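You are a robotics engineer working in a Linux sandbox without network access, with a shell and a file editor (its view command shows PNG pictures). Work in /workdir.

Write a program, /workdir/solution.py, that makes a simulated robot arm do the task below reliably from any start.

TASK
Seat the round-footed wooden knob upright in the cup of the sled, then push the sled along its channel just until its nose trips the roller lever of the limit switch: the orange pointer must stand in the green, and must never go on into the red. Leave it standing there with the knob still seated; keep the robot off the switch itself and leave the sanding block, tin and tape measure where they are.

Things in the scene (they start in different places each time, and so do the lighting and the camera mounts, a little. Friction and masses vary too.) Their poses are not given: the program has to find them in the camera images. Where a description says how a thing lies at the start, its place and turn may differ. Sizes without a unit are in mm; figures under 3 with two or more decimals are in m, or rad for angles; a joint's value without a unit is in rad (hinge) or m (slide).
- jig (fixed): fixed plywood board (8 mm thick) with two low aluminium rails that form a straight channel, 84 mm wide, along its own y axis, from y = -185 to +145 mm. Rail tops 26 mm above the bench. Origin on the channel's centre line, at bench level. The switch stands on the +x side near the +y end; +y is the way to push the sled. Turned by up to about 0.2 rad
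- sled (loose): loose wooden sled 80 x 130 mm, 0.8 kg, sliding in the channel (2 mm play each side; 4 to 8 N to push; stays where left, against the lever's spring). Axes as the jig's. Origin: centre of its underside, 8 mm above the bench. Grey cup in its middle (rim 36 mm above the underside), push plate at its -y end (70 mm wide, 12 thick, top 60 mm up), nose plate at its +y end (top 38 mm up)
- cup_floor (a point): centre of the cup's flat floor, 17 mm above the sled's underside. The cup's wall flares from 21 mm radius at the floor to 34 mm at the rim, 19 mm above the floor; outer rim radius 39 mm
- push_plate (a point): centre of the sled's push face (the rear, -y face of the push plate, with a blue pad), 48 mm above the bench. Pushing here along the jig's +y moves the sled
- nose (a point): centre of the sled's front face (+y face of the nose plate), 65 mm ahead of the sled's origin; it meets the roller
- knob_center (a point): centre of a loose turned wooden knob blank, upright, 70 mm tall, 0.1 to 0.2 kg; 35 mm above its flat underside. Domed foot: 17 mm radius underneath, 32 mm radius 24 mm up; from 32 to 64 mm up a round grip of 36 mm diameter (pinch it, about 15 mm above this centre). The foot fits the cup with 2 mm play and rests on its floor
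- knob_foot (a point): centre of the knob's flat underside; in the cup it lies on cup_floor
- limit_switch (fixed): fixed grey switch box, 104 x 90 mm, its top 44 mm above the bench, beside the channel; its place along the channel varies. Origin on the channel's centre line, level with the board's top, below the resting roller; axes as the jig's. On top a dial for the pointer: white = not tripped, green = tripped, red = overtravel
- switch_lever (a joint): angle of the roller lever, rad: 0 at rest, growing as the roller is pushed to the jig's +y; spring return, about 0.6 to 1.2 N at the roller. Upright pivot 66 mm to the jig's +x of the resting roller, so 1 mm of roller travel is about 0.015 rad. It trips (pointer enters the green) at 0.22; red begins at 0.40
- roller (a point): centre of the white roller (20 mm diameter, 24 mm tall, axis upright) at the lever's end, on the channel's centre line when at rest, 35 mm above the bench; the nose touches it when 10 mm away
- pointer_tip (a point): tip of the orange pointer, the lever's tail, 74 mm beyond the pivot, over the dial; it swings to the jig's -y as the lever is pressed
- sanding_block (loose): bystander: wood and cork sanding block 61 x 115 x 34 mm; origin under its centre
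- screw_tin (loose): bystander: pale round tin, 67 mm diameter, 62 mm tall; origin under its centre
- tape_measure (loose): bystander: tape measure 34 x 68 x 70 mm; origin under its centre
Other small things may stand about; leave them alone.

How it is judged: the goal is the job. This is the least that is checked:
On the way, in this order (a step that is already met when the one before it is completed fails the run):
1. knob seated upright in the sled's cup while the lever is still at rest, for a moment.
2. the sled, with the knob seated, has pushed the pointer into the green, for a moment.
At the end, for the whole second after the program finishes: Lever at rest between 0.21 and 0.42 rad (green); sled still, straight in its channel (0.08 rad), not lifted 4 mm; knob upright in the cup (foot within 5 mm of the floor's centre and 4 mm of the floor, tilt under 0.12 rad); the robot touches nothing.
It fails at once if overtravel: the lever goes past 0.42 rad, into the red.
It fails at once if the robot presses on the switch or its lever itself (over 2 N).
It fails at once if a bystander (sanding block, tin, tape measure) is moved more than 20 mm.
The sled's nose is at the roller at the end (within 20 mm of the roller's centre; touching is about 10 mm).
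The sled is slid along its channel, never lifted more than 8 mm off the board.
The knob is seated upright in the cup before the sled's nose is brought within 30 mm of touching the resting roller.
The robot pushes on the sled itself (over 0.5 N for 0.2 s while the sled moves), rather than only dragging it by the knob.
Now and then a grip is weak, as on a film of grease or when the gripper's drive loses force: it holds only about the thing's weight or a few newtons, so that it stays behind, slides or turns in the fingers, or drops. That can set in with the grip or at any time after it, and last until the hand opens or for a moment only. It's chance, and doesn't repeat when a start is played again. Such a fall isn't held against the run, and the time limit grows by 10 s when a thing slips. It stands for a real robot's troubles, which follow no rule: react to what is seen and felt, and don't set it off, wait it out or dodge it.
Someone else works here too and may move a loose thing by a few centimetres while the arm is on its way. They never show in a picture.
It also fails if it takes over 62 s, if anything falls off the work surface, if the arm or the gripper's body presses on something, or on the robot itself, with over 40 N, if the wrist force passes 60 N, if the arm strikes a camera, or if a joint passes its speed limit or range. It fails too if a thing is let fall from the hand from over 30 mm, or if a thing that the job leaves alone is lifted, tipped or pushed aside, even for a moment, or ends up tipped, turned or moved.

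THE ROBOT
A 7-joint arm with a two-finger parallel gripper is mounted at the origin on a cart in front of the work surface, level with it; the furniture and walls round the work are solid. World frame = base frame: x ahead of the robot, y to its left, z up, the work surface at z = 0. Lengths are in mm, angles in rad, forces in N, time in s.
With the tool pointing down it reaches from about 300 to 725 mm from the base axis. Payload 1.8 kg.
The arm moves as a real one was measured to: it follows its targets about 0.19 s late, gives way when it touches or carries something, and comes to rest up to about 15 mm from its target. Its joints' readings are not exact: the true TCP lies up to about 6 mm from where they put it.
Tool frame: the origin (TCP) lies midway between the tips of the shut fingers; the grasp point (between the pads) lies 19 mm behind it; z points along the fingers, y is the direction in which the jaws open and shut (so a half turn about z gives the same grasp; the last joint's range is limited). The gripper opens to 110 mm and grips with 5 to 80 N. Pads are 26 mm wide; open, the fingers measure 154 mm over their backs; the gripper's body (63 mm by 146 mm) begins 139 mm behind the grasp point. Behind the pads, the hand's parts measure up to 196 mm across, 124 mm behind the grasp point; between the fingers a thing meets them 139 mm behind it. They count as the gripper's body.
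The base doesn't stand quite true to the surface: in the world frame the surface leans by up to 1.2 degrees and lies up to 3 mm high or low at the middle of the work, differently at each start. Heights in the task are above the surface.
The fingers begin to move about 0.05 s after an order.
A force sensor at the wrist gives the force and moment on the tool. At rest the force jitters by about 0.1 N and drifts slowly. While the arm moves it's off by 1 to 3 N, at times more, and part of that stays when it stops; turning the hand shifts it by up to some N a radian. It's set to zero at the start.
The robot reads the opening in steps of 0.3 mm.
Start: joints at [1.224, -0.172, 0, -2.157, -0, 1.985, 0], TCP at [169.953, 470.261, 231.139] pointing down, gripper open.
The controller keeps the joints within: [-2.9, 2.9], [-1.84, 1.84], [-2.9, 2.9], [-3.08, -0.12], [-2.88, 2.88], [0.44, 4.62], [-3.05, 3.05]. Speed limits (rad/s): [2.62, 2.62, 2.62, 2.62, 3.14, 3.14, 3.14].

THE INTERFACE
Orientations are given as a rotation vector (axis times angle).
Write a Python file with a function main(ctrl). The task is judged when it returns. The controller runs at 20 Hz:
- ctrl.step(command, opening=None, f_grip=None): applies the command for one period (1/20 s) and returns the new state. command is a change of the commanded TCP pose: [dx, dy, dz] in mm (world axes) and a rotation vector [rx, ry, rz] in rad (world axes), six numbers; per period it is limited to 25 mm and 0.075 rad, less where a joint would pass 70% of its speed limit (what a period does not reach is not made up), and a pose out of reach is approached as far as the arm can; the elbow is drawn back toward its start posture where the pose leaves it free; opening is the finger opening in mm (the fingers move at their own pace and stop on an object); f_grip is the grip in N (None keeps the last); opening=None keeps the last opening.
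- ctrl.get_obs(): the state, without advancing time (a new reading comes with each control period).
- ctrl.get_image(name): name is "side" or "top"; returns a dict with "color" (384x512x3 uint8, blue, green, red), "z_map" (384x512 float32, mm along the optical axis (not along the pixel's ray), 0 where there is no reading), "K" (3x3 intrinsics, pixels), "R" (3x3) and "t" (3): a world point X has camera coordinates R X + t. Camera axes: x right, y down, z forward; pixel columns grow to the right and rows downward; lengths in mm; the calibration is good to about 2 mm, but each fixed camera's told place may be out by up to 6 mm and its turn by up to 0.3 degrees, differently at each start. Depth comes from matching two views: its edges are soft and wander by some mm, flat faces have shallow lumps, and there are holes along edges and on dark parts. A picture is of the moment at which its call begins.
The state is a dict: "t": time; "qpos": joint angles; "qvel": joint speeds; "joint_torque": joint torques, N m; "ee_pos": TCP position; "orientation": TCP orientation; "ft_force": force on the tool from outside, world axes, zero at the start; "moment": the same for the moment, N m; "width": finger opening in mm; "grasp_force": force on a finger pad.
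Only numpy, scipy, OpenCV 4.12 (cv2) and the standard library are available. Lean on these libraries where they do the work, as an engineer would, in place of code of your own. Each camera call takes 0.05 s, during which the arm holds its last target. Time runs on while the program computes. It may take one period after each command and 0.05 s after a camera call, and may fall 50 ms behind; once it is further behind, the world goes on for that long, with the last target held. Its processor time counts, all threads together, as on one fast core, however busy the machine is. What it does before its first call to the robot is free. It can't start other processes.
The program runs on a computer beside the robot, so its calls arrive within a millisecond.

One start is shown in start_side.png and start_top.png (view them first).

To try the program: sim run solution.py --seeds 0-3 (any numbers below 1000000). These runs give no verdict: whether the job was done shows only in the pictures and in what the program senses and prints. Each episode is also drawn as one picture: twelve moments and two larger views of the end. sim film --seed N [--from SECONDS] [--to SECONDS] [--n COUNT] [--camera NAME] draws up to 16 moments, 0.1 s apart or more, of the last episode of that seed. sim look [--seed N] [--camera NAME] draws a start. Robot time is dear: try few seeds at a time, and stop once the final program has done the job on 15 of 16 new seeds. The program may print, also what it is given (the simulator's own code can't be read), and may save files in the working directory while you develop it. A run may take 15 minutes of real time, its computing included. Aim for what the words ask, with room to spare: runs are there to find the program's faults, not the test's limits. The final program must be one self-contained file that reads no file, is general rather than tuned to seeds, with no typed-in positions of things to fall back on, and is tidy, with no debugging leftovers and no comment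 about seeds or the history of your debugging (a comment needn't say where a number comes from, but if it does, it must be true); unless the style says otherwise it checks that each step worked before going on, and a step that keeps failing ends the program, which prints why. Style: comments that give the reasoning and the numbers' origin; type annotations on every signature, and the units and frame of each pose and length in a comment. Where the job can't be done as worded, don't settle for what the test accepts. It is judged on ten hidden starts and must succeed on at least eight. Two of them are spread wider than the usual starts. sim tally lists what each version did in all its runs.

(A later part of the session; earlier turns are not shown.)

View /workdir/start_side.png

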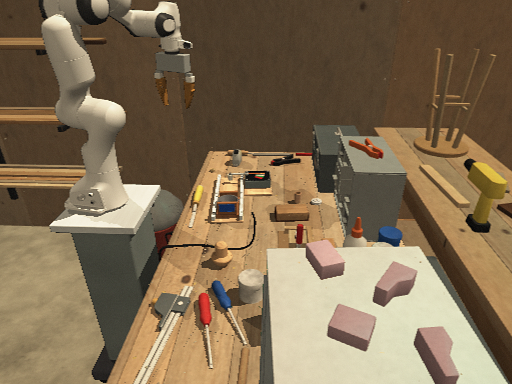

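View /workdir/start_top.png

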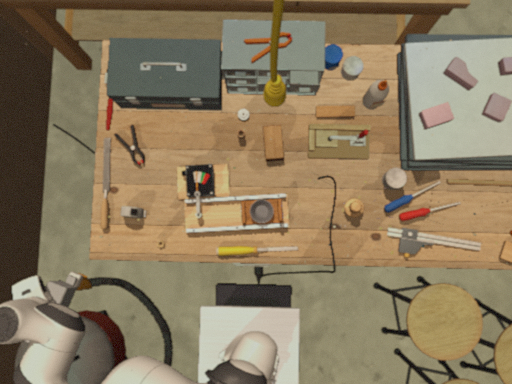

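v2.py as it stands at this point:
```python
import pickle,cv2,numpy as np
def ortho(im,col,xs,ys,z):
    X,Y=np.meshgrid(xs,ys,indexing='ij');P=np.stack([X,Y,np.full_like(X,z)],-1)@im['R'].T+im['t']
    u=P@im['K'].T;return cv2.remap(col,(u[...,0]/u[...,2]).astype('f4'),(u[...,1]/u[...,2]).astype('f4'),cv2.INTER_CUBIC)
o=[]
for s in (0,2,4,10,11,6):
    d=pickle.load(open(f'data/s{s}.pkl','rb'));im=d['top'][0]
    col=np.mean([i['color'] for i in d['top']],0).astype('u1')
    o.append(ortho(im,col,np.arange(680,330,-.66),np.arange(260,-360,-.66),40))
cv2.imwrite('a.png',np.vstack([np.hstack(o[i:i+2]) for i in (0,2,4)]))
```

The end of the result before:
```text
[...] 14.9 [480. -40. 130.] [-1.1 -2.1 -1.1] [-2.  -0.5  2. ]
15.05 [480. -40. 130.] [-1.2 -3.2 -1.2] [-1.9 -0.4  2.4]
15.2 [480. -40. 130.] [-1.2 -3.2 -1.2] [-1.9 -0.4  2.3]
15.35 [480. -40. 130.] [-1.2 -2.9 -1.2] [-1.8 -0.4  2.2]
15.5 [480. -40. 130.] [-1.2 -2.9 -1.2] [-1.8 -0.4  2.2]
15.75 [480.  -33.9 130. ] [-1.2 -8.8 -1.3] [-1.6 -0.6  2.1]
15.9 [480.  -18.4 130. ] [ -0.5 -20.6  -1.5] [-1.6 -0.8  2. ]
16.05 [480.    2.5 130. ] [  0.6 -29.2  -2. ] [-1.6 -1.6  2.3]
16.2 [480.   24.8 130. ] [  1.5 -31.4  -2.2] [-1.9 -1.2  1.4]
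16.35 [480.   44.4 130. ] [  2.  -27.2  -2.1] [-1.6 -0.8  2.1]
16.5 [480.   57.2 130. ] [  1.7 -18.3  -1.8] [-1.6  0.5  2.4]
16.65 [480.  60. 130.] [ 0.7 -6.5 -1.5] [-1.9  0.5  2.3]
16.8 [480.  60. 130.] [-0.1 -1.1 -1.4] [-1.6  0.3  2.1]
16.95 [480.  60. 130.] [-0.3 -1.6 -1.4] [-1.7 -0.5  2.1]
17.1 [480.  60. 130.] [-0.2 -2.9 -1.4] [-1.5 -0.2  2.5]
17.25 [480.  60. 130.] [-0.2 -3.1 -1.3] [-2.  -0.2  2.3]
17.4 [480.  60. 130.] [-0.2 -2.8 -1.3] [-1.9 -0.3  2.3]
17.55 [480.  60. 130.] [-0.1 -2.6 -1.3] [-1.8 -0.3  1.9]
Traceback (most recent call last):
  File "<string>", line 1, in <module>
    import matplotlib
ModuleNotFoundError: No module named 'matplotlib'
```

```bash
cd /workdir; cat > per.py <<'E'
import cv2, numpy as np
from scipy.spatial.transform import Rotation
from scipy.optimize import minimize
def cloud(shots):
    z=np.stack([s['z_map'] for s in shots]);n=(z>0).sum(0)
    z=np.where(n>0,z.sum(0)/np.maximum(n,1),np.nan)
    v,u=np.indices(z.shape);K=shots[0]['K']
    P=np.stack([(u-K[0,2])/K[0,0]*z,(v-K[1,2])/K[1,1]*z,z],-1)
    return (P-shots[0]['t'])@shots[0]['R']
def fit_bench(P):
    p=P[::2,::2].reshape(-1,3);r=np.hypot(p[:,0],p[:,1])
    p=p[(p[:,0]>300)&(r<800)&(abs(p[:,2])<40)]
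    A=np.c_[p[:,:2],np.ones(len(p))];c=np.array([0,0,np.median(p[:,2])])
    for band in (20,12,8,6,6,6):
        m=abs(A@c-p[:,2])<band;c=np.linalg.lstsq(A[m],p[m,2],rcond=None)[0]
    return Rotation.from_rotvec([c[1],-c[0],0]),np.array([0,0,c[2]]),c
class View:
    def __init__(s,shots,rot,org):
        s.color=np.mean([x['color'] for x in shots],0,dtype='f4');s.K=shots[0]['K']
        s.R=shots[0]['R']@rot.as_matrix();s.t=shots[0]['R']@org+shots[0]['t']
        s.P=(cloud(shots)-org)@rot.as_matrix()
    def sample(s,p,img=None):
        u=(p@s.R.T+s.t)@s.K.T;u=(u[...,:2]/u[...,2:]).astype('f4')
        return cv2.remap(s.color if img is None else img,u,None,cv2.INTER_CUBIC)
    def patch(s,c,half,step=1.):
        a=np.arange(-half,half+step/2,step);g=np.stack(np.meshgrid(a,a,[0.],indexing='ij'),-1)[:,:,0]
        return s.sample(g+c)
def ring(view,c,r,reach):
    m=int(r+4);p=np.log(np.maximum(view.patch(c,m+reach),0)+20)
    gx=cv2.Sobel(p,-1,0,1)/8;gy=cv2.Sobel(p,-1,1,0)/8
    mag=np.sqrt((gx*gx+gy*gy).sum(-1));w=1/(mag+1e-6)/(mag+.02)
    a=(gx*gx-gy*gy).sum(-1)*w;b=(2*gx*gy).sum(-1)*w
    X,Y=np.mgrid[-m:m+1,-m:m+1];k=np.exp(-.5*((np.hypot(X,Y)-r)/1.)**2);k/=k.sum();th=2*np.arctan2(Y,X)
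    return cv2.matchTemplate(np.dstack([a,b]),np.dstack([k*np.cos(th),k*np.sin(th)]).astype('f4'),cv2.TM_CCORR)
def peak(s):
    s=cv2.resize(s,None,fx=5,fy=5,interpolation=cv2.INTER_CUBIC);i=np.unravel_index(s.argmax(),s.shape)
    return (np.array(i)-(np.array(s.shape)-1)/2)/5,s.max()
E
cat > v6.py <<'E'
from per import *
import pickle
from scipy import ndimage as ni
np.set_printoptions(precision=2,suppress=True,linewidth=200)
ims=[];prof=[];hp=[]
for s in range(12):
    d=pickle.load(open(f'data/s{s}.pkl','rb'))
    rot,org,c=fit_bench(cloud(d['top']));c2=fit_bench(cloud(d['side']))[2]
    v=View(d['top'],rot,org)
    p=v.P.reshape(-1,3);p=p[(p[:,0]>300)&(p[:,0]<700)&(p[:,1]>-500)&(p[:,1]<-100)]
    ij=((p[:,:2]-[300,-500])/4).astype(int)
    def acc(w): return np.bincount(ij[:,0]*100+ij[:,1],w,10000).reshape(100,100)
    X,Y=np.mgrid[-12:13,-12:13]*4;r=np.hypot(X,Y);N=acc(np.ones(len(p)))
    sc=0
    for (a,b),(lo,hi) in (((0,14),(56,85)),((23,30),(14,48)),((40,47),(-15,14))):
        k=((r>=a)&(r<=b))*1.;sc=sc+cv2.filter2D(acc((p[:,2]>lo)&(p[:,2]<hi)),-1,k)/(cv2.filter2D(N,-1,k)+3)
    i=np.unravel_index(sc.argmax(),sc.shape);k=np.array(i)*4+[302,-498];best=sc.max()
    sc[max(i[0]-12,0):i[0]+12,max(i[1]-12,0):i[1]+12]=0
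    f,sf=peak(ring(v,np.r_[k,25],32,10));t,st=peak(ring(v,np.r_[k,68],16,10))
    print(s,'z',round(c@[500,0,1],1),round(c2@[500,0,1],1),c[:2]*57,c2[:2]*57,k,round(best,2),round(sc.max(),2),f,round(sf,2),t-f,round(st,2))
    prof.append([[peak(ring(v,np.r_[k+f,h],r,5))[1] for r in rr] for h,rr in((25,range(27,37)),(68,range(12,22)))])
    rr=np.hypot(*(p[:,:2]-k-f).T);hp.append([np.median(p[(rr>a)&(rr<a+4),2]) for a in range(0,48,4)])
    ims.append(v.patch(np.r_[k+f,25],50,.25)[::-1,::-1])
print(np.mean(prof,0));print(np.array(hp))
cv2.imwrite('a.png',np.vstack([np.hstack(ims[i:i+4]) for i in (0,4,8)]))
E
python3 v6.py
```

View /workdir/a.png

```text
0 z 5.5 2.6 [-0.06  0.67] [-0.06  0.81] [ 490 -354] 2.77 1.97 [ 5.6 -1.2] 0.41 [-7.  3.] 0.55
1 z -3.0 -2.6 [-0.81  0.1 ] [-0.74 -0.18] [ 530 -286] 2.77 1.83 [ 0.8 -2.6] 0.55 [-5.2  2. ] 0.48
2 z 0.4 -1.2 [0.47 0.9 ] [0.5  1.01] [ 390 -270] 2.76 2.13 [-3.8 -4.6] 0.52 [4.8 7. ] 0.61
3 z -9.0 -8.3 [1.08 0.09] [1.28 0.03] [ 530 -298] 2.82 2.05 [-0.6 -3.2] 0.45 [1.  7.6] 0.55
4 z 0.5 4.0 [-0.82 -0.23] [-0.63 -0.03] [ 502 -222] 2.89 2.01 [ 2.6 -5.6] 0.53 [-5.  5.] 0.59
5 z -1.7 3.9 [0.01 0.96] [-0.05  1.13] [ 466 -266] 2.54 2.01 [ 0.  10.4] 0.49 [-4.6 -7. ] 0.58
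6 z 11.2 5.2 [-0.7   0.04] [-0.34  0.23] [ 442 -338] 2.86 1.99 [-3.8  5.8] 0.48 [5.4 0.6] 0.56
7 z -4.5 1.0 [0.89 0.98] [0.6  0.93] [ 366 -306] 2.52 2.15 [1.6 6.4] 0.57 [ 2.8 -5.2] 0.58
8 z 11.7 -1.5 [-0.37 -0.06] [-0.46 -0.25] [ 486 -266] 2.39 2.09 [-4.2  5.4] 0.38 [-4.2 -3.2] 0.59
9 z 0.1 0.6 [-0.57 -0.34] [-0.9  -0.15] [ 426 -350] 2.81 2.02 [-7.6  8.2] 0.51 [ 9.  -1.4] 0.6
10 z 2.4 10.3 [-0.6  0.6] [-0.79  0.58] [ 510 -258] 2.69 2.12 [-2.2  5.6] 0.53 [-3.4 -7. ] 0.55
11 z -7.8 1.9 [ 0.19 -0.47] [ 0.62 -0.32] [ 418 -242] 2.79 2.09 [-3.4  0.4] 0.44 [3.4 1. ] 0.47
[[0.51 0.53 0.58 0.57 0.52 0.49 0.46 0.44 0.39 0.36]
 [0.64 0.68 0.67 0.6  0.54 0.54 0.55 0.56 0.55 0.53]]
[[64.2  63.01 63.41 60.68 48.01 37.72 28.78 18.57  8.04  2.94 -0.4  -1.01]
 [70.   67.32 66.94 60.42 48.14 38.05 25.49 17.36  9.18  3.02  0.5  -0.31]
 [68.74 68.64 64.11 54.98 43.33 32.82 22.01 13.59  8.32  4.54  1.72  0.99]
 [70.01 67.99 66.34 60.68 53.42 43.54 34.07 25.9  18.44 10.62  5.77  3.56]
 [65.19 67.43 66.95 60.7  56.03 42.42 31.97 19.68  8.66  3.96  1.04  0.48]
 [61.88 60.36 48.19 43.87 31.41 22.27 13.77  7.93  0.92  0.5  -0.72 -0.9 ]
 [71.84 69.82 66.31 56.87 42.4  31.79 21.18 11.27  3.96  3.2   0.89  0.33]
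 [72.57 70.5  63.64 49.57 34.55 23.1  11.82  6.84  3.08  1.55  0.68 -0.37]
 [66.97 64.   52.88 39.87 28.71 20.85 14.96  7.92  4.23  2.76  1.55 -0.01]
 [68.96 65.85 63.18 49.45 36.93 23.76 13.59  6.87  3.48  0.7   0.55  0.65]
 [68.85 68.23 62.68 50.32 37.97 31.02 20.24 14.7   9.37  5.41  3.2   1.59]
 [69.37 68.93 64.55 58.81 49.35 37.98 27.87 17.05 10.16  3.93  1.61  0.82]]
[ WARN:0@22.560] global loadsave.cpp:1063 imwrite_ Unsupported depth image for selected encoder is fallbacked to CV_8U.
```

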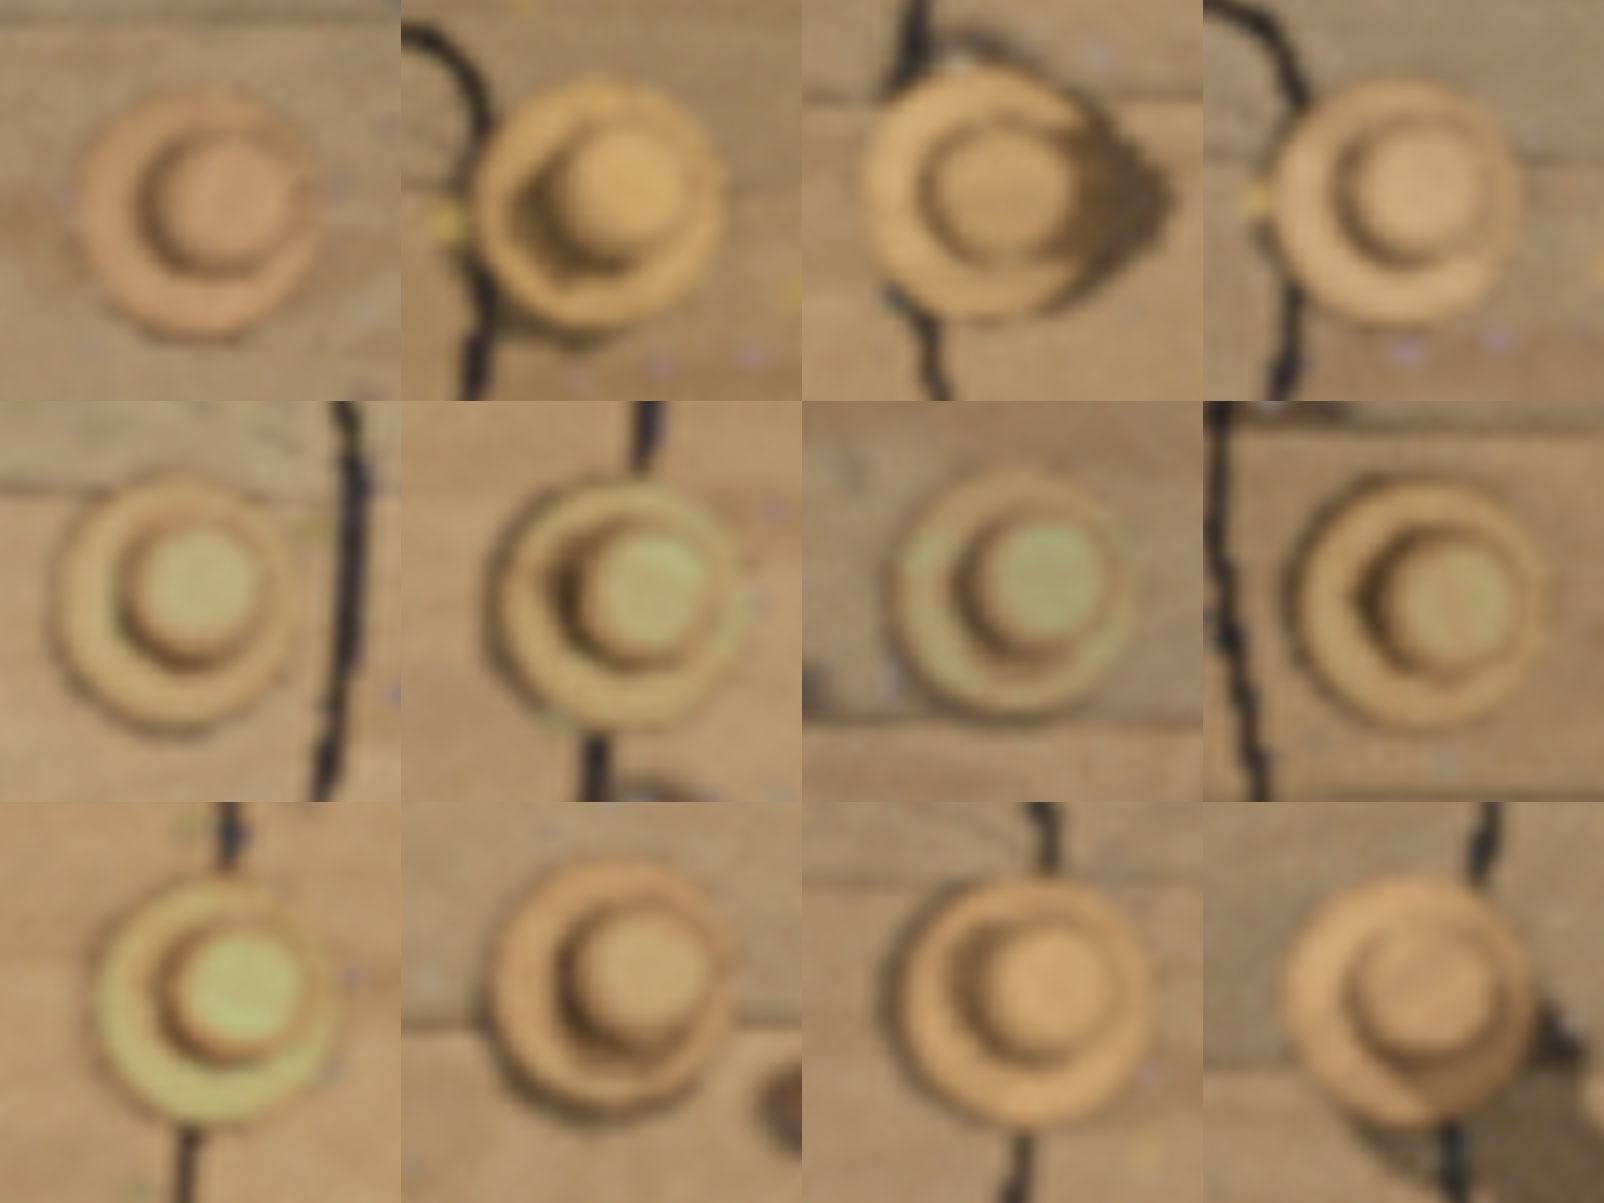

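```bash
cd /workdir; cat >> per.py <<'E'
def ring(view,c,r,reach,mix=(-.5,.75,.75)):
    m=int(r+4);p=np.log(np.maximum(view.patch(c,m+reach),0)+20)@np.float32(mix)
    g=np.dstack([cv2.Sobel(p,-1,0,1),cv2.Sobel(p,-1,1,0)])/8
    g/=np.linalg.norm(g,axis=2,keepdims=True)+.025
    X,Y=np.mgrid[-m:m+1,-m:m+1];k=np.exp(-.5*((np.hypot(X,Y)-r)/1.)**2);k/=k.sum();th=np.arctan2(Y,X)
    return cv2.matchTemplate(g,-np.dstack([k*np.cos(th),k*np.sin(th)]).astype('f4'),cv2.TM_CCORR)
E
sed -i 's/25\],32,10/25],31,10/; s/68\],16,10/68],15,10/; s/;print(np.array(hp))//' v6.py; python3 v6.py
cat > v7.py <<'E'
from per import *
import pickle,time
np.set_printoptions(precision=2,suppress=True,linewidth=200)
ims=[];pr=[]
for s in range(12):
    d=pickle.load(open(f'data/s{s}.pkl','rb'))
    rot,org,c=fit_bench(cloud(d['top']));v=View(d['top'],rot,org)
    t0=time.time()
    img=np.log(np.maximum(v.patch(np.array([520,50,26.]),450,3.)[...,0],0)+20)
    X,Y=np.mgrid[-45:46,-62:63]*3.
    best=(-1,)
    for a in np.arange(-.45,.46,.03):
        x=X*np.cos(a)+Y*np.sin(a);y=-X*np.sin(a)+Y*np.cos(a);e=(abs(x)-48)/6
        k=((1-e*e)*np.exp(-e*e/2)*(abs(y)<165)).astype('f4')
        r=cv2.matchTemplate(img,k,cv2.TM_CCOEFF);i=np.unravel_index(r.argmax(),r.shape)
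        if r.max()>best[0]:best=(r.max(),a,70+(i[0]+45)*3,-400+(i[1]+62)*3)
    def frame(q,x,y,z):
        x,y=np.meshgrid(x,y,indexing='ij');return np.stack([q[1]+x*np.cos(q[0])-y*np.sin(q[0]),q[2]+x*np.sin(q[0])+y*np.cos(q[0]),x*0+z],-1)
    q=best[1:]
    pr.append(v.sample(frame(q,np.arange(-62,63,2.),np.arange(-100,0.),26))[...,0].mean(1))
    print(s,np.array(best),time.time()-t0)
    ims.append(v.sample(frame(q,np.arange(180,-70,-.6),np.arange(190,-180,-.6),48)))
print(np.c_[np.arange(-62,63,2.),np.mean(pr,0)].T.round())
cv2.imwrite('a.png',np.clip(np.vstack([np.hstack(ims[i:i+3]) for i in (0,3,6,9)]),0,255).astype('u1'))
E
python3 v7.py
```

View /workdir/a.png

```text
0 z 5.5 2.6 [-0.06  0.67] [-0.06  0.81] [ 490 -354] 2.77 1.97 [ 3.2 -1.4] 0.42 [-1.6  4. ] 0.52
1 z -3.0 -2.6 [-0.81  0.1 ] [-0.74 -0.18] [ 530 -286] 2.77 1.83 [ 0.4 -2.4] 0.66 [-2.  3.] 0.46
2 z 0.4 -1.2 [0.47 0.9 ] [0.5  1.01] [ 390 -270] 2.76 2.13 [-1.6  0.2] 0.62 [-1.   1.2] 0.58
3 z -9.0 -8.3 [1.08 0.09] [1.28 0.03] [ 530 -298] 2.82 2.05 [-0.8 -1.8] 0.59 [-1.6  2.4] 0.53
4 z 0.5 4.0 [-0.82 -0.23] [-0.63 -0.03] [ 502 -222] 2.89 2.01 [ 2.8 -0.6] 0.44 [-1.6  2. ] 0.52
5 z -1.7 3.9 [0.01 0.96] [-0.05  1.13] [ 466 -266] 2.54 2.01 [-0.8  4.4] 0.51 [-0.8  3. ] 0.53
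6 z 11.2 5.2 [-0.7   0.04] [-0.34  0.23] [ 442 -338] 2.86 1.99 [-0.8  1.6] 0.51 [-0.8  3. ] 0.52
7 z -4.5 1.0 [0.89 0.98] [0.6  0.93] [ 366 -306] 2.52 2.15 [0.8 0.6] 0.6 [0.6 3.2] 0.56
8 z 11.7 -1.5 [-0.37 -0.06] [-0.46 -0.25] [ 486 -266] 2.39 2.09 [-4.2  0.6] 0.43 [-1.4  2.8] 0.51
9 z 0.1 0.6 [-0.57 -0.34] [-0.9  -0.15] [ 426 -350] 2.81 2.02 [-2.4  4.6] 0.51 [-1.  3.] 0.59
10 z 2.4 10.3 [-0.6  0.6] [-0.79  0.58] [ 510 -258] 2.69 2.12 [-1.6 -1.4] 0.65 [-1.2  3.2] 0.52
11 z -7.8 1.9 [ 0.19 -0.47] [ 0.62 -0.32] [ 418 -242] 2.79 2.09 [-2.6 -1.4] 0.63 [-1.  2.] 0.52
[[0.36 0.45 0.54 0.58 0.55 0.45 0.33 0.25 0.21 0.19]
 [0.46 0.52 0.55 0.53 0.43 0.3  0.31 0.32 0.3  0.27]]
0 [267.35  -0.18 520.    41.  ] 0.08128714561462402
1 [247.47   0.15 544.    29.  ] 0.07233619689941406
2 [235.61  -0.15 514.    65.  ] 0.08260011672973633
3 [284.25   0.03 469.   -10.  ] 0.09523916244506836
4 [239.86  -0.15 481.   149.  ] 0.0809321403503418
5 [265.27  -0.18 472.    50.  ] 0.09563422203063965
6 [238.84  -0.03 490.   -10.  ] 0.1069953441619873
7 [282.11  -0.09 499.   -34.  ] 0.10396289825439453
8 [286.39   0.09 568.    44.  ] 0.09954023361206055
9 [304.36   0.09 487.     2.  ] 0.10662412643432617
10 [244.49  -0.12 529.    44.  ] 0.10041189193725586
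11 [307.68  -0.18 514.    29.  ] 0.07785224914550781
[[-62. -60. -58. -56. -54. -52. -50. -48. -46. -44. -42. -40. -38. -36. -34. -32. -30. -28. -26. -24. -22. -20. -18. -16. -14. -12. -10.  -8.  -6.  -4.  -2.   0.   2.   4.   6.   8.  10.  12.  14.
   16.  18.  20.  22.  24.  26.  28.  30.  32.  34.  36.  38.  40.  42.  44.  46.  48.  50.  52.  54.  56.  58.  60.  62.]
 [ 94.  86.  88. 109. 144. 173. 186. 188. 183. 165. 132.  96.  72.  68.  72.  76.  77.  78.  78.  79.  82.  86.  90.  93.  95.  97.  98.  99. 100. 101. 101. 101. 101. 101. 100.  99.  99.  98.  96.
   93.  90.  86.  83.  82.  81.  81.  80.  80.  78.  77.  85. 109. 144. 173. 185. 187. 182. 165. 139. 116. 103. 101. 102.]]
[ WARN:0@6.213] global loadsave.cpp:1063 imwrite_ Unsupported depth image for selected encoder is fallbacked to CV_8U.
```

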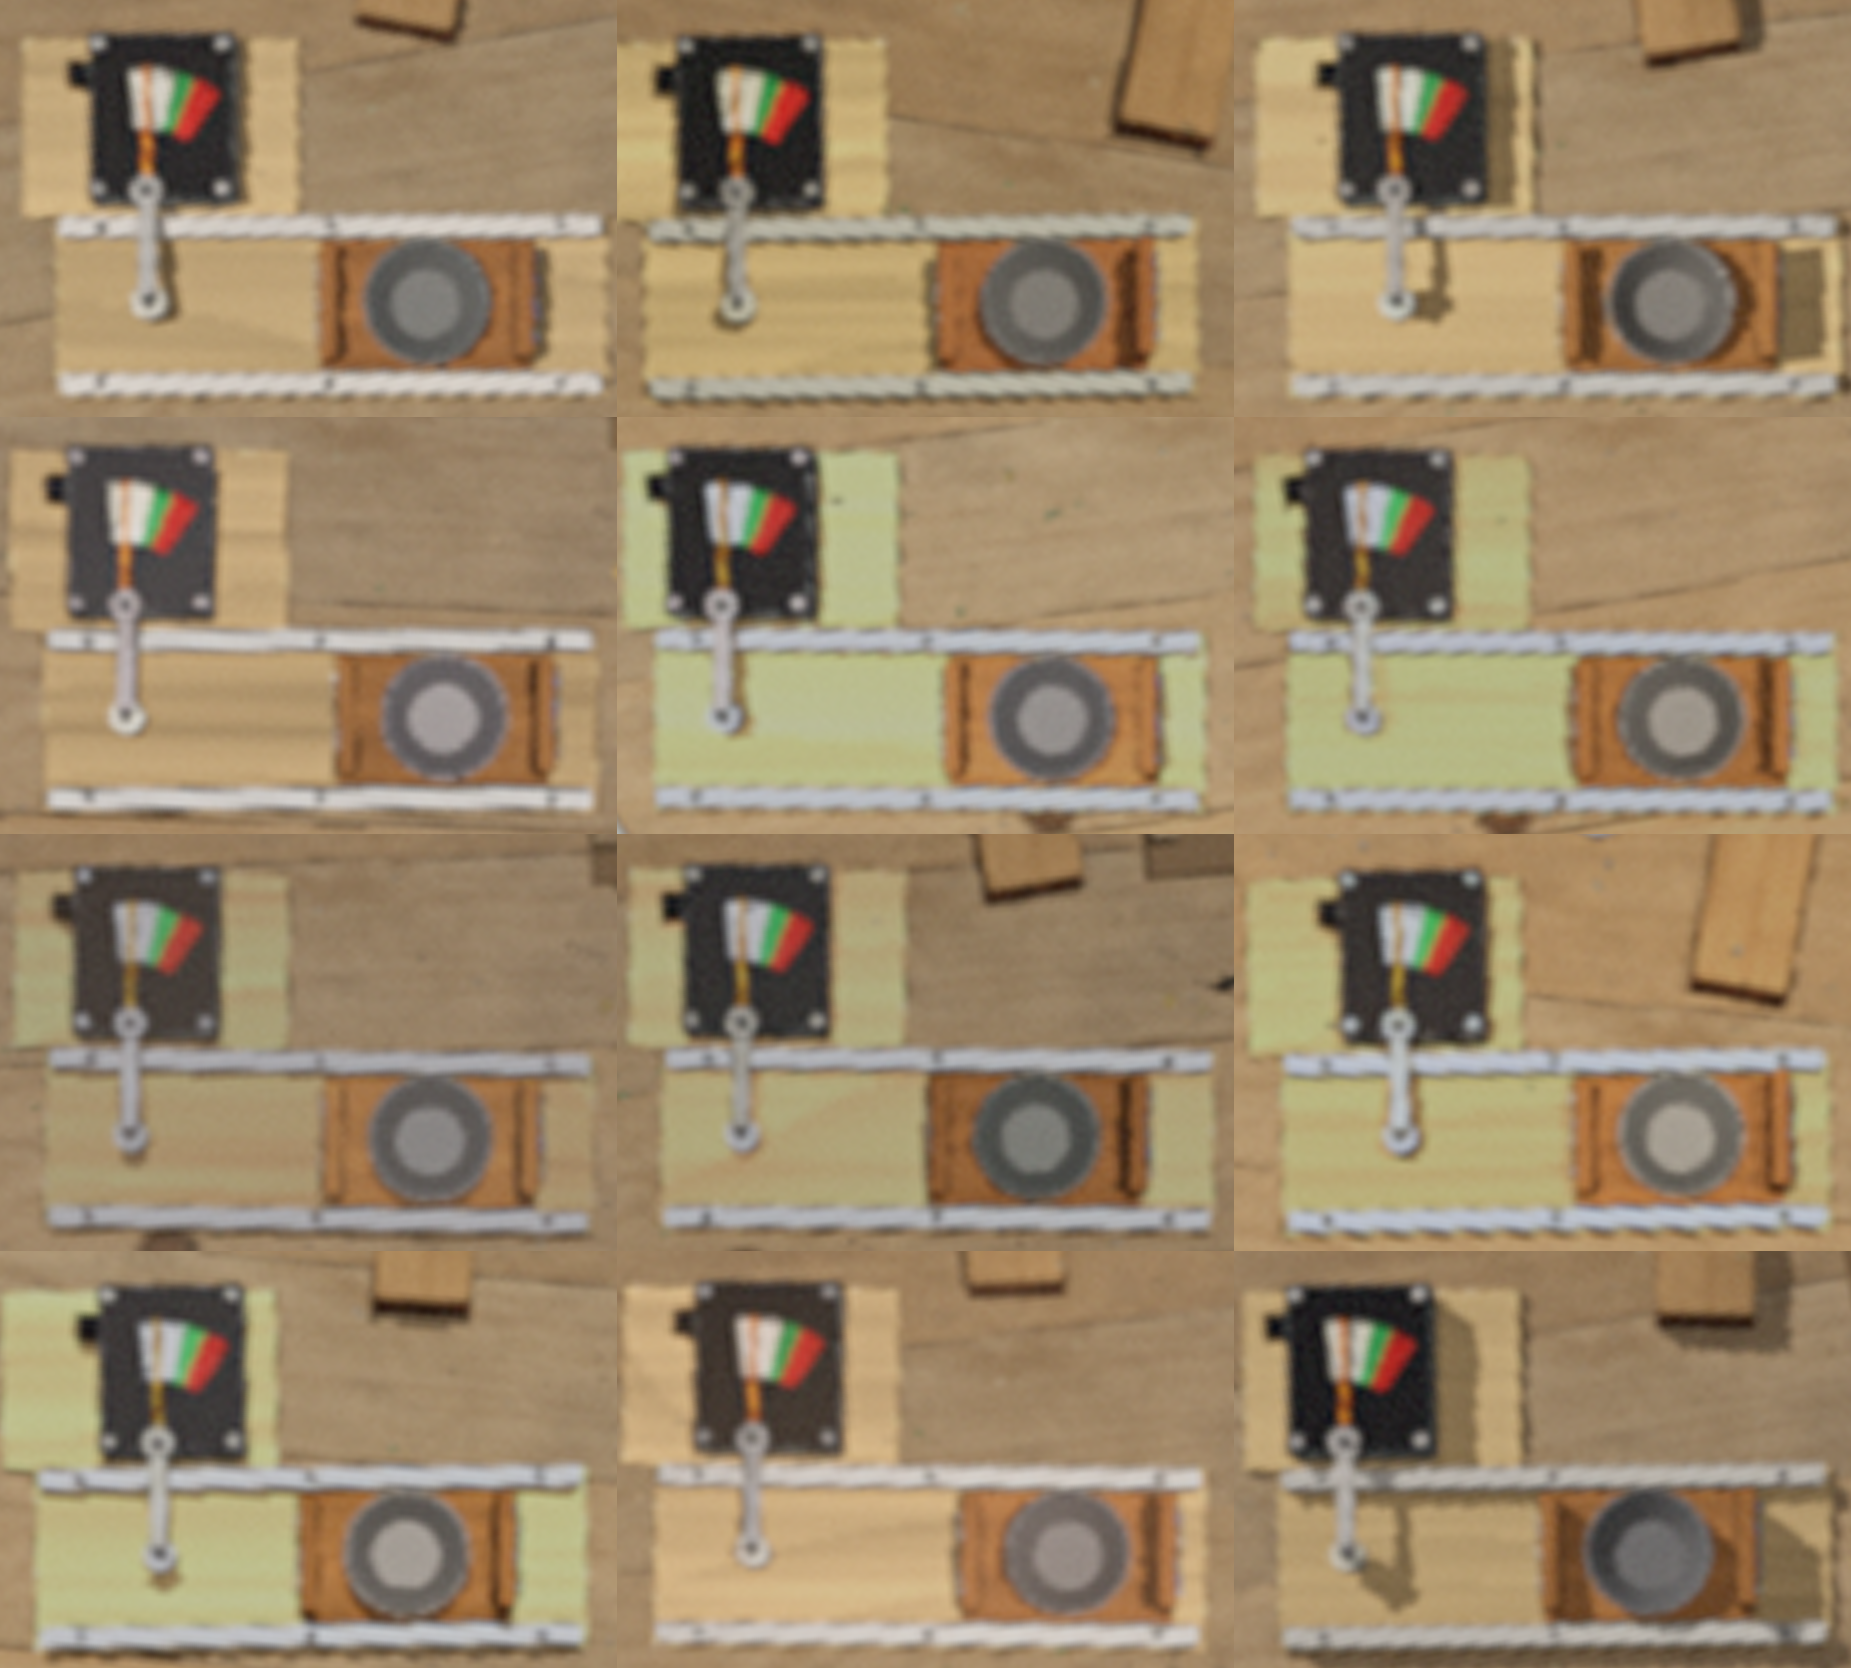

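```bash
cd /workdir; cat > solution.py <<'E'
"""Seat the knob in the sled's cup, then push the sled until the limit switch trips.

The hand works leaning back, so that the top camera sees fingertips, knob, cup and lever in
the same picture. Every aim is then a difference within one picture, and the errors of the
camera's mount and of the joint readings drop out.

Lengths are in mm, angles in rad, forces in N, times in s. Frames:
  world  the robot's base frame, in which the controller speaks;
  bench  the world frame as the top camera sees it, tipped and lifted so that z = 0 is the
         work surface. All poses are in this frame unless a comment says otherwise;
  jig    origin at bench level midway along the channel's centre line, +y the way to push;
  tool   origin at the TCP, z along the fingers, y along the jaws' travel.
"""
from __future__ import annotations

from collections import deque
from dataclasses import dataclass
from typing import Any, Callable

import cv2
import numpy as np
from scipy.optimize import minimize
from scipy.spatial.transform import Rotation

Array = np.ndarray
UP = np.array([0.0, 0.0, 1.0])

# From the task's description (mm; heights above the bench).
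PERIOD = 0.05
RAIL_TOP, RAIL_HALF_LENGTH = 26.0, 165.0
CUP_FLOOR, CUP_RIM, CUP_RADIUS = 25.0, 44.0, 39.0
PLATE_TOP, NOSE_TOP, SLED_HALF_LENGTH = 68.0, 46.0, 65.0
KNOB_HEIGHT, GRIP_DIAMETER = 70.0, 36.0
LEVER_LENGTH, ROLLER_RADIUS = 66.0, 10.0
PAD_HALF_WIDTH = 13.0
GREEN = (0.22, 0.40)  # rad

# Measured in the top camera's pictures (mm).
RAIL_OFFSET = 48.0  # centre line to the middle of a rail
LEVER_TOP = 52.0
FINGER_TAPER = 0.55  # a finger's thickness per mm from its tip
KNOB_RINGS = ((30.0, 28.0), (14.5, 60.0))  # radius and height of the shading edges: foot, grip

LEAN = 0.62  # rad from the vertical; at 0.45 the forearm still hides the fingertips
OPENING = 68.0
GRIP_FORCE = 50.0
PINCH_HEIGHT, PINCH_REACH = 47.0, 10.0
PUSH_HEIGHT = 40.0


class StepFailed(Exception):
    """A step of the job did not work; the message says why."""


@dataclass
class Frame:
    """A child frame's pose in its parent: rotation, and origin in mm."""
    rotation: Rotation
    origin: Array

    def to_parent(self, points: Array) -> Array:
        return np.asarray(points, float) @ self.rotation.as_matrix().T + self.origin

    def to_child(self, points: Array) -> Array:
        return (np.asarray(points, float) - self.origin) @ self.rotation.as_matrix()


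def flat_frame(x: float, y: float, turn: float) -> Frame:
    return Frame(Rotation.from_rotvec(turn * UP), np.array([x, y, 0.0]))


def at_height(point: Array, z: float) -> Array:
    return np.array([point[0], point[1], z])


def grid(xs: Array, ys: Array, z: float) -> Array:
    x, y = np.meshgrid(xs, ys, indexing="ij")
    return np.dstack([x, y, np.full(x.shape, z)])


def span(half: float, step: float = 1.0) -> Array:
    count = int(half / step)
    return np.arange(-count, count + 1) * step


def peak(scores: Array) -> tuple[Array, float]:
    fine = cv2.resize(scores, None, fx=5, fy=5, interpolation=cv2.INTER_CUBIC)
    index = np.array(np.unravel_index(fine.argmax(), fine.shape))
    return (index - (np.array(fine.shape) - 1) / 2) / 5, float(fine.max())


class View:
    def __init__(self, shots: list[dict], frame: Frame) -> None:
        self.colour = np.mean([shot["color"] for shot in shots], axis=0, dtype=np.float32)
        self.K = shots[0]["K"]
        self.R = shots[0]["R"] @ frame.rotation.as_matrix()
        self.t = shots[0]["R"] @ frame.origin + shots[0]["t"]
        self.eye = -self.R.T @ self.t
        depths = np.stack([shot["z_map"] for shot in shots])
        readings = np.count_nonzero(depths, axis=0)
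        v, u = np.nonzero(readings)
        depth = depths.sum(axis=0)[v, u] / readings[v, u]
        rays = np.column_stack([u, v, np.ones(len(u))]) @ (np.linalg.inv(self.K).T @ self.R)
        self.points = self.eye + rays * depth[:, None]

    def sample(self, points: Array) -> Array:
        pixels = (points @ self.R.T + self.t) @ self.K.T
        pixels = (pixels[..., :2] / pixels[..., 2:]).astype(np.float32)
        return np.maximum(cv2.remap(self.colour, pixels, None, cv2.INTER_CUBIC), 0)

    def patch(self, centre: Array, half: float, step: float = 1.0) -> Array:
        return self.sample(centre + grid(span(half, step), span(half, step), 0.0))

    def near(self, centre: Array, radius: float) -> Array:
        offsets = self.points[:, :2] - centre[:2]
        return self.points[np.einsum("ij,ij->i", offsets, offsets) < radius ** 2]

    def ring_scores(self, centre: Array, radius: float, reach: int, tint: tuple) -> Array:
        half = int(radius) + 4
        shade = np.log(self.patch(centre, half + reach) + 20) @ np.float32(tint)
        slope = np.dstack(np.gradient(shade))
        slope /= np.linalg.norm(slope, axis=2, keepdims=True) + 0.025
        xy = grid(span(half), span(half), 0.0)[..., :2]
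        distance = np.linalg.norm(xy, axis=2, keepdims=True) + 1e-6
        band = np.exp(-0.5 * (distance - radius) ** 2)
        inward = -xy / distance * band / band.sum()
        return cv2.matchTemplate(slope, inward.astype(np.float32), cv2.TM_CCORR)


WOOD_TINT = (-0.5, 0.75, 0.75)
GREY_TINT = (1.0, 0.0, -1.0)
WORK_CENTRE = np.array([500.0, 0.0, 0.0])


def find_bench(shots: list[dict]) -> Frame:
    points = View(shots, flat_frame(0, 0, 0)).points[::3]
    points = points[(points[:, 0] > 300) & (np.hypot(points[:, 0], points[:, 1]) < 800)
                    & (np.abs(points[:, 2]) < 40)]
    design = np.column_stack([points[:, :2] - WORK_CENTRE[:2], np.ones(len(points))])
    plane = np.array([0.0, 0.0, np.median(points[:, 2])])
    for band in (20, 12, 8, 6, 6, 6):
        on = np.abs(design @ plane - points[:, 2]) < band
        plane = np.linalg.lstsq(design[on], points[on, 2], rcond=None)[0]
    return Frame(Rotation.from_rotvec([plane[1], -plane[0], 0.0]),
                 (plane[2] - plane[:2] @ WORK_CENTRE[:2]) * UP)


def find_jig(view: View) -> Frame:
    def rails(points: Array) -> Array:
        across = (np.abs(points[..., 0]) - RAIL_OFFSET) / 6
        ridge = (1 - across ** 2) * np.exp(-across ** 2 / 2)
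        return (ridge * (np.abs(points[..., 1]) < RAIL_HALF_LENGTH)).astype(np.float32)

    step = 3.0
    blue = np.log(view.patch(at_height(WORK_CENTRE, RAIL_TOP), 450, step)[..., 0] + 20)
    window = grid(span(135, step), span(186, step), 0.0)
    fits = []
    for turn in span(0.48, 0.04):
        scores = cv2.matchTemplate(blue, rails(flat_frame(0, 0, turn).to_child(window)), cv2.TM_CCOEFF)
        index = np.array(np.unravel_index(scores.argmax(), scores.shape))
        fits.append((scores.max(), *(WORK_CENTRE[:2] + (index - np.array(scores.shape) // 2) * step), turn))
    _, x, y, turn = max(fits)

    strip = grid(span(66, 1.5), span(150, step), RAIL_TOP)
    model = rails(strip)

    def misfit(pose: Array) -> float:
        seen = view.sample(flat_frame(pose[0], y, pose[1]).to_parent(strip))[..., 0]
        return -float(cv2.matchTemplate(seen, model, cv2.TM_CCOEFF_NORMED)[0, 0])

    fit = minimize(misfit, [x, turn], method="Nelder-Mead", options={
        "initial_simplex": [[x, turn], [x + 2, turn], [x, turn + 0.02]], "xatol": 0.01, "fatol": 1e-4})
    print("jig", fit.x, y, fit.fun)
    if -fit.fun < 0.4:
        raise StepFailed("the jig's rails are not to be seen")
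    return flat_frame(fit.x[0], y, fit.x[1])


def find_roller(view: View, jig: Frame) -> float:
    """Jig y of the roller's centre (mm)."""
    ys = span(RAIL_HALF_LENGTH, 0.5)
    ys = ys[ys > 0]
    blue = view.sample(jig.to_parent(grid(np.arange(12.0, 34.0, 2), ys, LEVER_TOP)))[..., 0]
    across = span(16, 0.5) / 5
    ridge = np.convolve(blue.mean(axis=0), (1 - across ** 2) * np.exp(-across ** 2 / 2), "valid")
    y = ys[len(across) // 2 + ridge.argmax()]
    return float(y)


def lever_angle(view: View, jig: Frame, roller_y: float) -> float:
    angles = np.arange(-0.1, 0.6, 0.005)
    radii = np.arange(30.0, 60.0, 2)[:, None]
    across = span(12, 1.0) / 5
    weights = (1 - across ** 2) * np.exp(-across ** 2 / 2)
    weights -= weights.mean()
    scores = []
    for angle in angles:
        lever = flat_frame(LEVER_LENGTH, roller_y, -angle)
        bar = grid(-radii[:, 0], across * 5, LEVER_TOP)
        scores.append(view.sample(jig.to_parent(lever.to_parent(bar)))[..., 0].mean(axis=0) @ weights)
    return float(angles[np.argmax(scores)])


def find_nose(view: View, jig: Frame) -> float:
    ys = span(RAIL_HALF_LENGTH)
    colour = view.sample(jig.to_parent(grid(np.arange(-30.0, -15.0, 2), ys, NOSE_TOP))).mean(axis=0)
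    hue = colour[:, 1] / (colour[:, 2] + 1)
    step = np.r_[np.full(14, 1 / 14), 0, np.full(14, -1 / 14)]
    rise = np.convolve(hue, step, "valid")
    return ys[14:-14], rise


def find_cup(view: View, jig: Frame) -> tuple[Array, float]:
    best = []
    for y in (-100, -50, 0, 50):
        centre = jig.to_parent([0, y, CUP_RIM])
        scores = view.ring_scores(centre, CUP_RADIUS - 1, 30, GREY_TINT)
        places = jig.to_child(centre + grid(span(30), span(30), 0.0))
        shift, score = peak(np.where(np.abs(places[..., 0]) < 6, scores, 0))
        best.append((score, y, centre + np.r_[shift, 0]))
    score, _, cup = max(best)
    return cup, score


def find_standing_knob(view: View, centre: Array, reach: float) -> tuple[Array, float]:
    cell = 4.0
    edges = span(reach + 48, cell)
    points = view.near(centre, (reach + 48) * 1.42) - centre

    def count(chosen: Array) -> Array:
        return np.histogram2d(chosen[:, 0], chosen[:, 1], bins=len(edges),
                              range=[[edges[0] - cell / 2, edges[-1] + cell / 2]] * 2)[0].astype(np.float32)

    radius = np.linalg.norm(grid(span(48, cell), span(48, cell), 0.0), axis=2)
    everything = count(points)
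    scores = 0
    for inner, outer, low, high in ((0, 13, 56, 85), (22, 29, 12, 48), (40, 47, -999, 26)):
        zone = ((radius >= inner) & (radius <= outer)).astype(np.float32)
        matching = count(points[(points[:, 2] > low) & (points[:, 2] < high)])
        scores = scores + (cv2.matchTemplate(matching, zone, cv2.TM_CCORR)
                           / (cv2.matchTemplate(everything, zone, cv2.TM_CCORR) + 3)) / 3
    shift, score = peak(scores)
    return centre + np.r_[shift * cell, 0], score


def refine_knob(view: View, foot: Array, reach: int = 8) -> tuple[Array, float]:
    scores = sum(view.ring_scores(foot + height * UP, radius, reach, WOOD_TINT)
                 for radius, height in KNOB_RINGS) / 2
    shift, score = peak(scores)
    return foot + np.r_[shift, 0], score


def find_fingers(view: View, tool: Frame, opening: float) -> tuple[Array, float]:
    half, reach, length = 70, 22, 45.0
    window = tool.origin + grid(span(half), span(half), 0.0)
    rays = tool.rotation.inv().apply((window - view.eye).reshape(-1, 3)).reshape(window.shape)
    eye = tool.to_child(view.eye)
    face = eye + rays * ((np.sign(eye[0]) * PAD_HALF_WIDTH - eye[0]) / rays[..., :1])
    back, depth = -face[..., 2], np.abs(face[..., 1]) - opening / 2
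    wedge = (depth > 0) & (depth < 1.5 + FINGER_TAPER * back) & (back > 0)
    model = cv2.GaussianBlur(wedge.astype(np.float32), (0, 0), 2)
    mask = (back > -25) & (back < length) & (depth > -10) & (depth < 36)
    amber = view.patch(tool.origin, half + reach) @ np.float32([-1.7, 0, 1])
    scores = cv2.matchTemplate(amber, model, cv2.TM_CCOEFF_NORMED, mask=mask.astype(np.uint8))
    shift, score = peak(scores)
    return np.r_[shift, 0], score


def hand_rotation(heading: float, lean: float = LEAN) -> Rotation:
    return Rotation.from_euler("ZY", [heading, -lean]) * Rotation.from_euler("x", np.pi)


class Arm:
    LAG = 4

    def __init__(self, ctrl: Any, bench: Frame) -> None:
        self.ctrl, self.bench = ctrl, bench
        self.state = ctrl.get_obs()
        self.offset = np.array([0.0, 0.0, bench.to_parent(WORK_CENTRE)[2]])
        self.target = self.tool
        self.trail = deque([self.target] * self.LAG, maxlen=self.LAG)

    @property
    def tool(self) -> Frame:
        return Frame(self.bench.rotation.inv() * Rotation.from_rotvec(self.state["orientation"]),
                     self.bench.to_child(self.state["ee_pos"]) + self.offset)

    @property
    def force(self) -> Array:
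        return np.array(self.state["ft_force"])

    def shift_frame(self, shift: Array) -> None:
        self.offset = self.offset + shift
        self.target = Frame(self.target.rotation, self.target.origin + shift)
        self.trail = deque([Frame(f.rotation, f.origin + shift) for f in self.trail], maxlen=self.LAG)

    def step(self, target: Frame, trim: float = 0.1, opening: float | None = None) -> None:
        tool, due = self.tool, self.trail[0]
        move = target.origin - self.target.origin + trim * np.clip(due.origin - tool.origin, -6, 6)
        turn = ((target.rotation * self.target.rotation.inv()).as_rotvec()
                + trim * np.clip((due.rotation * tool.rotation.inv()).as_rotvec(), -0.03, 0.03))
        self.state = self.ctrl.step(self.bench.rotation.apply([move, turn]).ravel(), opening, GRIP_FORCE)
        self.target = target
        self.trail.append(target)

    def move(self, position: Array, rotation: Rotation | None = None, speed: float = 200.0,
             stop: Callable[[], bool] = lambda: False, tolerance: float | None = 1.0,
             opening: float | None = None) -> bool:
        start = self.target
        turn = np.zeros(3) if rotation is None else (rotation * start.rotation.inv()).as_rotvec()
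        distance = np.linalg.norm(position - start.origin)
        duration = max(distance / speed, np.linalg.norm(turn) / 0.7, np.sqrt(distance / 150), 0.2)
        for u in np.linspace(0, 1, int(duration / PERIOD) + 2)[1:]:
            s = u * u * (3 - 2 * u)
            self.step(Frame(Rotation.from_rotvec(s * turn) * start.rotation,
                            start.origin + s * (position - start.origin)), opening=opening)
            if stop():
                return False
        if tolerance is not None:
            for waited in range(30):
                if waited >= self.LAG and np.linalg.norm(self.tool.origin - position) < tolerance:
                    break
                self.step(self.target)
                if stop():
                    return False
        return True

    def hold(self, seconds: float, opening: float | None = None) -> None:
        for _ in range(round(seconds / PERIOD)):
            self.step(self.target, 0.0, opening)

    def look(self, frames: int = 2) -> View:
        shots = [self.ctrl.get_image("top") for _ in range(frames)]
        self.state = self.ctrl.get_obs()
        return View(shots, self.bench)


def main(ctrl: Any) -> None:
    np.set_printoptions(precision=2, suppress=True)
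    shots = [ctrl.get_image("top") for _ in range(3)]
    bench = find_bench(shots)
    view = View(shots, bench)
    jig = find_jig(view)
    roller_y = find_roller(view, jig)
    cup, sc = find_cup(view, jig)
    print("cup", jig.to_child(cup), sc, "roller", roller_y, lever_angle(view, jig, roller_y))
    knob, sc = find_standing_knob(view, WORK_CENTRE, 480)
    knob, sc2 = refine_knob(view, knob)
    print("knob", knob, sc, sc2)
    arm = Arm(ctrl, bench)
    heading = np.arctan2(knob[1], knob[0]) + np.pi / 2
    rot = hand_rotation(heading)
    ahead = np.array([np.cos(heading), np.sin(heading), 0])
    axis = rot.apply(UP)
    pinch = lambda k: k + PINCH_REACH * ahead + PINCH_HEIGHT * UP
    arm.move(np.array([450, 100, 220.]), hand_rotation(np.pi / 2), 330, tolerance=None, opening=OPENING)
    arm.move(pinch(knob) - 85 * axis, rot, 280, tolerance=2)
    view = arm.look()
    sh, sc = find_fingers(view, arm.tool, arm.state["width"])
    print(arm.state["t"], "fingers", sh, sc, arm.state["qpos"])
    arm.shift_frame(sh)
    knob, sc = find_standing_knob(view, knob, 70)
    knob, sc2 = refine_knob(view, knob)
    print("knob", knob, sc, sc2)
    arm.move(pinch(knob), speed=80)
    view = arm.look()
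    print(arm.state["t"], "fingers", find_fingers(view, arm.tool, arm.state["width"]), find_standing_knob(view, knob, 40), refine_knob(view, knob))
    f0 = arm.force
    arm.hold(0.8, 0)
    print("grip", arm.state["width"], arm.state["grasp_force"], arm.force - f0)
    inhand = arm.tool.to_child(knob)
    inhand[1] = 0
    arm.look()
    arm.move(arm.target.origin + 88 * UP, speed=120, tolerance=2)
    view = arm.look()
    foot = arm.tool.to_parent(inhand)
    print(arm.state["t"], "held", foot, refine_knob(view, foot), np.median(view.near(foot, 10)[:, 2]) - foot[2], arm.force - f0)
    forward = jig.rotation.apply([0, 1, 0])
    rot = hand_rotation(np.arctan2(forward[1], forward[0]))
    tcp = lambda f: f - rot.apply(inhand)
    arm.move(tcp(at_height(cup, 88) - 75 * forward), rot, 150)
    view = arm.look()
    foot = arm.tool.to_parent(inhand)
    seen, sc = refine_knob(view, foot)
    cup, sc2 = find_cup(view, jig)
    print(arm.state["t"], "held", foot, seen - foot, sc, np.median(view.near(foot, 10)[:, 2]) - foot[2], jig.to_child(cup), sc2, find_fingers(view, arm.tool, arm.state["width"]))
    arm.shift_frame(seen - foot)
    arm.move(tcp(at_height(cup, 88)), speed=120, tolerance=None)
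    arm.move(tcp(at_height(cup, 52)), speed=80)
    view = arm.look()
    foot = arm.tool.to_parent(inhand)
    seen, sc = refine_knob(view, foot)
    print(arm.state["t"], "held", foot, seen - foot, sc, find_cup(view, jig))
    f0 = arm.force
    for i in range(70):
        f = arm.force - f0
        foot = arm.tool.to_parent(inhand)
        if i % 2 == 0 and foot[2] < 36: print(" ", foot - at_height(cup, CUP_FLOOR), f)
        if f[2] > 7 or foot[2] < CUP_FLOOR - 6:
            break
        give = np.sign(f) * np.maximum(np.abs(f) - 1, 0) * [0.1, 0.1, 0]
        arm.step(Frame(rot, arm.target.origin + give - (1.2 if foot[2] > 36 else 0.6) * UP), 0.0 if np.linalg.norm(f) > 1.5 else 0.1)
    arm.hold(0.3)
    print("seated", arm.tool.to_parent(inhand) - at_height(cup, CUP_FLOOR), arm.force - f0)
    arm.move(arm.target.origin + 3 * UP, tolerance=None)
    arm.hold(0.6, OPENING)
    axis = rot.apply(UP)
    arm.move(arm.target.origin - 60 * axis, speed=120, tolerance=None)
    behind = cup - (SLED_HALF_LENGTH + 35) * forward
    arm.move(at_height(behind, 115), tolerance=2)
    view = arm.look()
    cup, sc = find_cup(view, jig)
    print(arm.state["t"], "after", jig.to_child(cup), sc, refine_knob(view, at_height(cup, CUP_FLOOR)), cup)
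    arm.move(at_height(behind, PUSH_HEIGHT), speed=100, opening=0)
    y0 = jig.to_child(cup)[1]
    goal = roller_y - ROLLER_RADIUS + LEVER_LENGTH * np.sin(0.31) - SLED_HALF_LENGTH
    f0 = arm.force
    arm.move(at_height(jig.to_parent([0, goal - 45 - SLED_HALF_LENGTH - 11, 0]), PUSH_HEIGHT), speed=45)
    for i in range(8):
        view = arm.look()
        cup, sc = find_cup(view, jig)
        angle = lever_angle(view, jig, roller_y)
        left = goal - jig.to_child(cup)[1]
        print(arm.state["t"], "push", jig.to_child(cup), sc, jig.to_child(arm.tool.origin), left, angle, arm.force - f0)
        if angle > 0.28 or left < 1.5:
            break
        arm.move(arm.target.origin + forward * (left - 12 if left > 20 else min(left, 6)), speed=25)
    arm.move(arm.target.origin - 25 * forward, speed=60, tolerance=None)
    arm.move(arm.target.origin + 80 * UP)
    view = arm.look()
    print(arm.state["t"], "end", lever_angle(view, jig, roller_y), jig.to_child(find_cup(view, jig)[0]))
E
cat > harness_tail.py <<'E'

_main = main
def main(ctrl):
    import pickle, time, os
    rec = {'shots': [], 'log': []}
    class W:
        def step(s, *a, **k):
            o = ctrl.step(*a, **k); rec['log'].append((a, o)); return o
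        def get_obs(s): return ctrl.get_obs()
        def get_image(s, n):
            o = ctrl.get_obs(); im = ctrl.get_image(n); rec['shots'].append((n, o, im)); return im
    try:
        _main(W())
    finally:
        name = 'data/run_%d_%d.pkl' % (int(time.time() * 1000) % 10**9, os.getpid())
        pickle.dump(rec, open(name, 'wb')); print('REC', name)
E
cat > go.sh <<'E'
cat solution.py $2 harness_tail.py > dev.py
sim run dev.py --seeds $1 > out.txt; cat out.txt | grep -v REC
awk '/^seed [0-9]+:/{s=$2; sub(":","",s)} /REC/{print "mv",$2,"data/r" s ".pkl"}' out.txt | sh
E
cat > t1.py <<'E'
from solution import *
import pickle
np.set_printoptions(precision=2,suppress=True,linewidth=200)
for s in range(12):
    d=pickle.load(open(f'data/s{s}.pkl','rb'));b=find_bench(d['top']);v=View(d['top'],b);j=find_jig(v);r=find_roller(v,j)
    c,sc=find_cup(v,j);k,s1=find_standing_knob(v,WORK_CENTRE,480);k2,s2=refine_knob(v,k)
    ys,rise=find_nose(v,j)
    print('  ',s,r,round(lever_angle(v,j,r),3),j.to_child(c),round(sc,2),ys[rise.argmax()]-j.to_child(c)[1],k,round(s1,2),k2-k,round(s2,2))
print(hand_rotation(np.pi/2).as_matrix())
E
python3 t1.py
```

```text
jig [518.22  -0.18] 33.0 -0.6779629588127136
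   0 109.5 -0.01 [ -0.22 -57.76  44.  ] 0.7 -28.236611686349185 [ 491.2 -355.2    0. ] 0.95 [1.4 1.2 0. ] 0.5
jig [542.03   0.16] 39.0 -0.658696711063385
   1 106.5 0.0 [ -0.69 -75.62  44.  ] 0.7 -30.382644004710286 [ 529.6 -284.8    0. ] 0.97 [ 0.2 -2.6  0. ] 0.57
jig [512.08  -0.15] 57.0 -0.5924003720283508
   2 85.0 -0.01 [ -0.29 -65.62  44.  ] 0.62 -29.3846903464503 [ 388.8 -269.6    0. ] 0.96 [-1.2 -0.4  0. ] 0.6
jig [469.42   0.03] -12.0 -0.7083040475845337
   3 116.5 0.005 [ -0.37 -74.6   44.  ] 0.69 -29.39958214046392 [ 529.6 -299.2    0. ] 0.97 [-1.   0.4  0. ] 0.57
jig [481.92  -0.16] 153.0 -0.6594542860984802
   4 122.5 -0.005 [ -0.4  -74.35  44.  ] 0.64 64.34923554582457 [ 502.4 -221.6    0. ] 0.97 [ 1.6 -0.4  0. ] 0.54
jig [470.26  -0.18] 42.0 -0.6466748714447021
   5 121.0 -0.005 [ -0.17 -69.96  44.  ] 0.61 65.96428342045415 [ 465.6 -268.     0. ] 0.9 [-0.6  7.2  0. ] 0.55
jig [488.82  -0.04] -15.0 -0.7447984218597412
   6 117.5 0.0 [ -0.23 -62.82  44.  ] 0.64 -30.177146217960065 [ 443.2 -337.6    0. ] 0.97 [-2.4  2.4  0. ] 0.54
jig [497.38  -0.1 ] -48.0 -0.6673663258552551
   7 130.0 0.0 [ -0.63 -47.65  44.  ] 0.65 -29.349652937187116 [ 366.4 -306.4    0. ] 0.88 [0.6 2.4 0. ] 0.6
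jig [568.68   0.1 ] 39.0 -0.7073565125465393
   8 95.5 -0.005 [ -0.71 -72.85  44.  ] 0.61 -29.15488580145231 [ 484.  -266.4    0. ] 0.84 [-2.6  2.2  0. ] 0.51
jig [485.41   0.1 ] 12.0 -0.6913527250289917
   9 85.0 0.0 [ -0.92 -63.57  44.  ] 0.61 63.57486035948627 [ 425.6 -348.     0. ] 0.96 [-2.4  3.6  0. ] 0.57
jig [529.59  -0.13] 48.0 -0.6894984245300293
   10 103.5 0.01 [  0.07 -83.45  44.  ] 0.63 63.453265808228 [ 510.4 -258.4    0. ] 0.93 [-2.4  0.4  0. ] 0.6
jig [512.42  -0.17] 21.0 -0.6878670454025269
   11 131.0 0.005 [ -0.88 -50.76  44.  ] 0.69 -31.239970295127897 [ 417.6 -241.6    0. ] 0.95 [-2.6 -1.4  0. ] 0.58
[[ 0.    1.    0.  ]
 [ 0.81 -0.    0.58]
 [ 0.58  0.   -0.81]]
```

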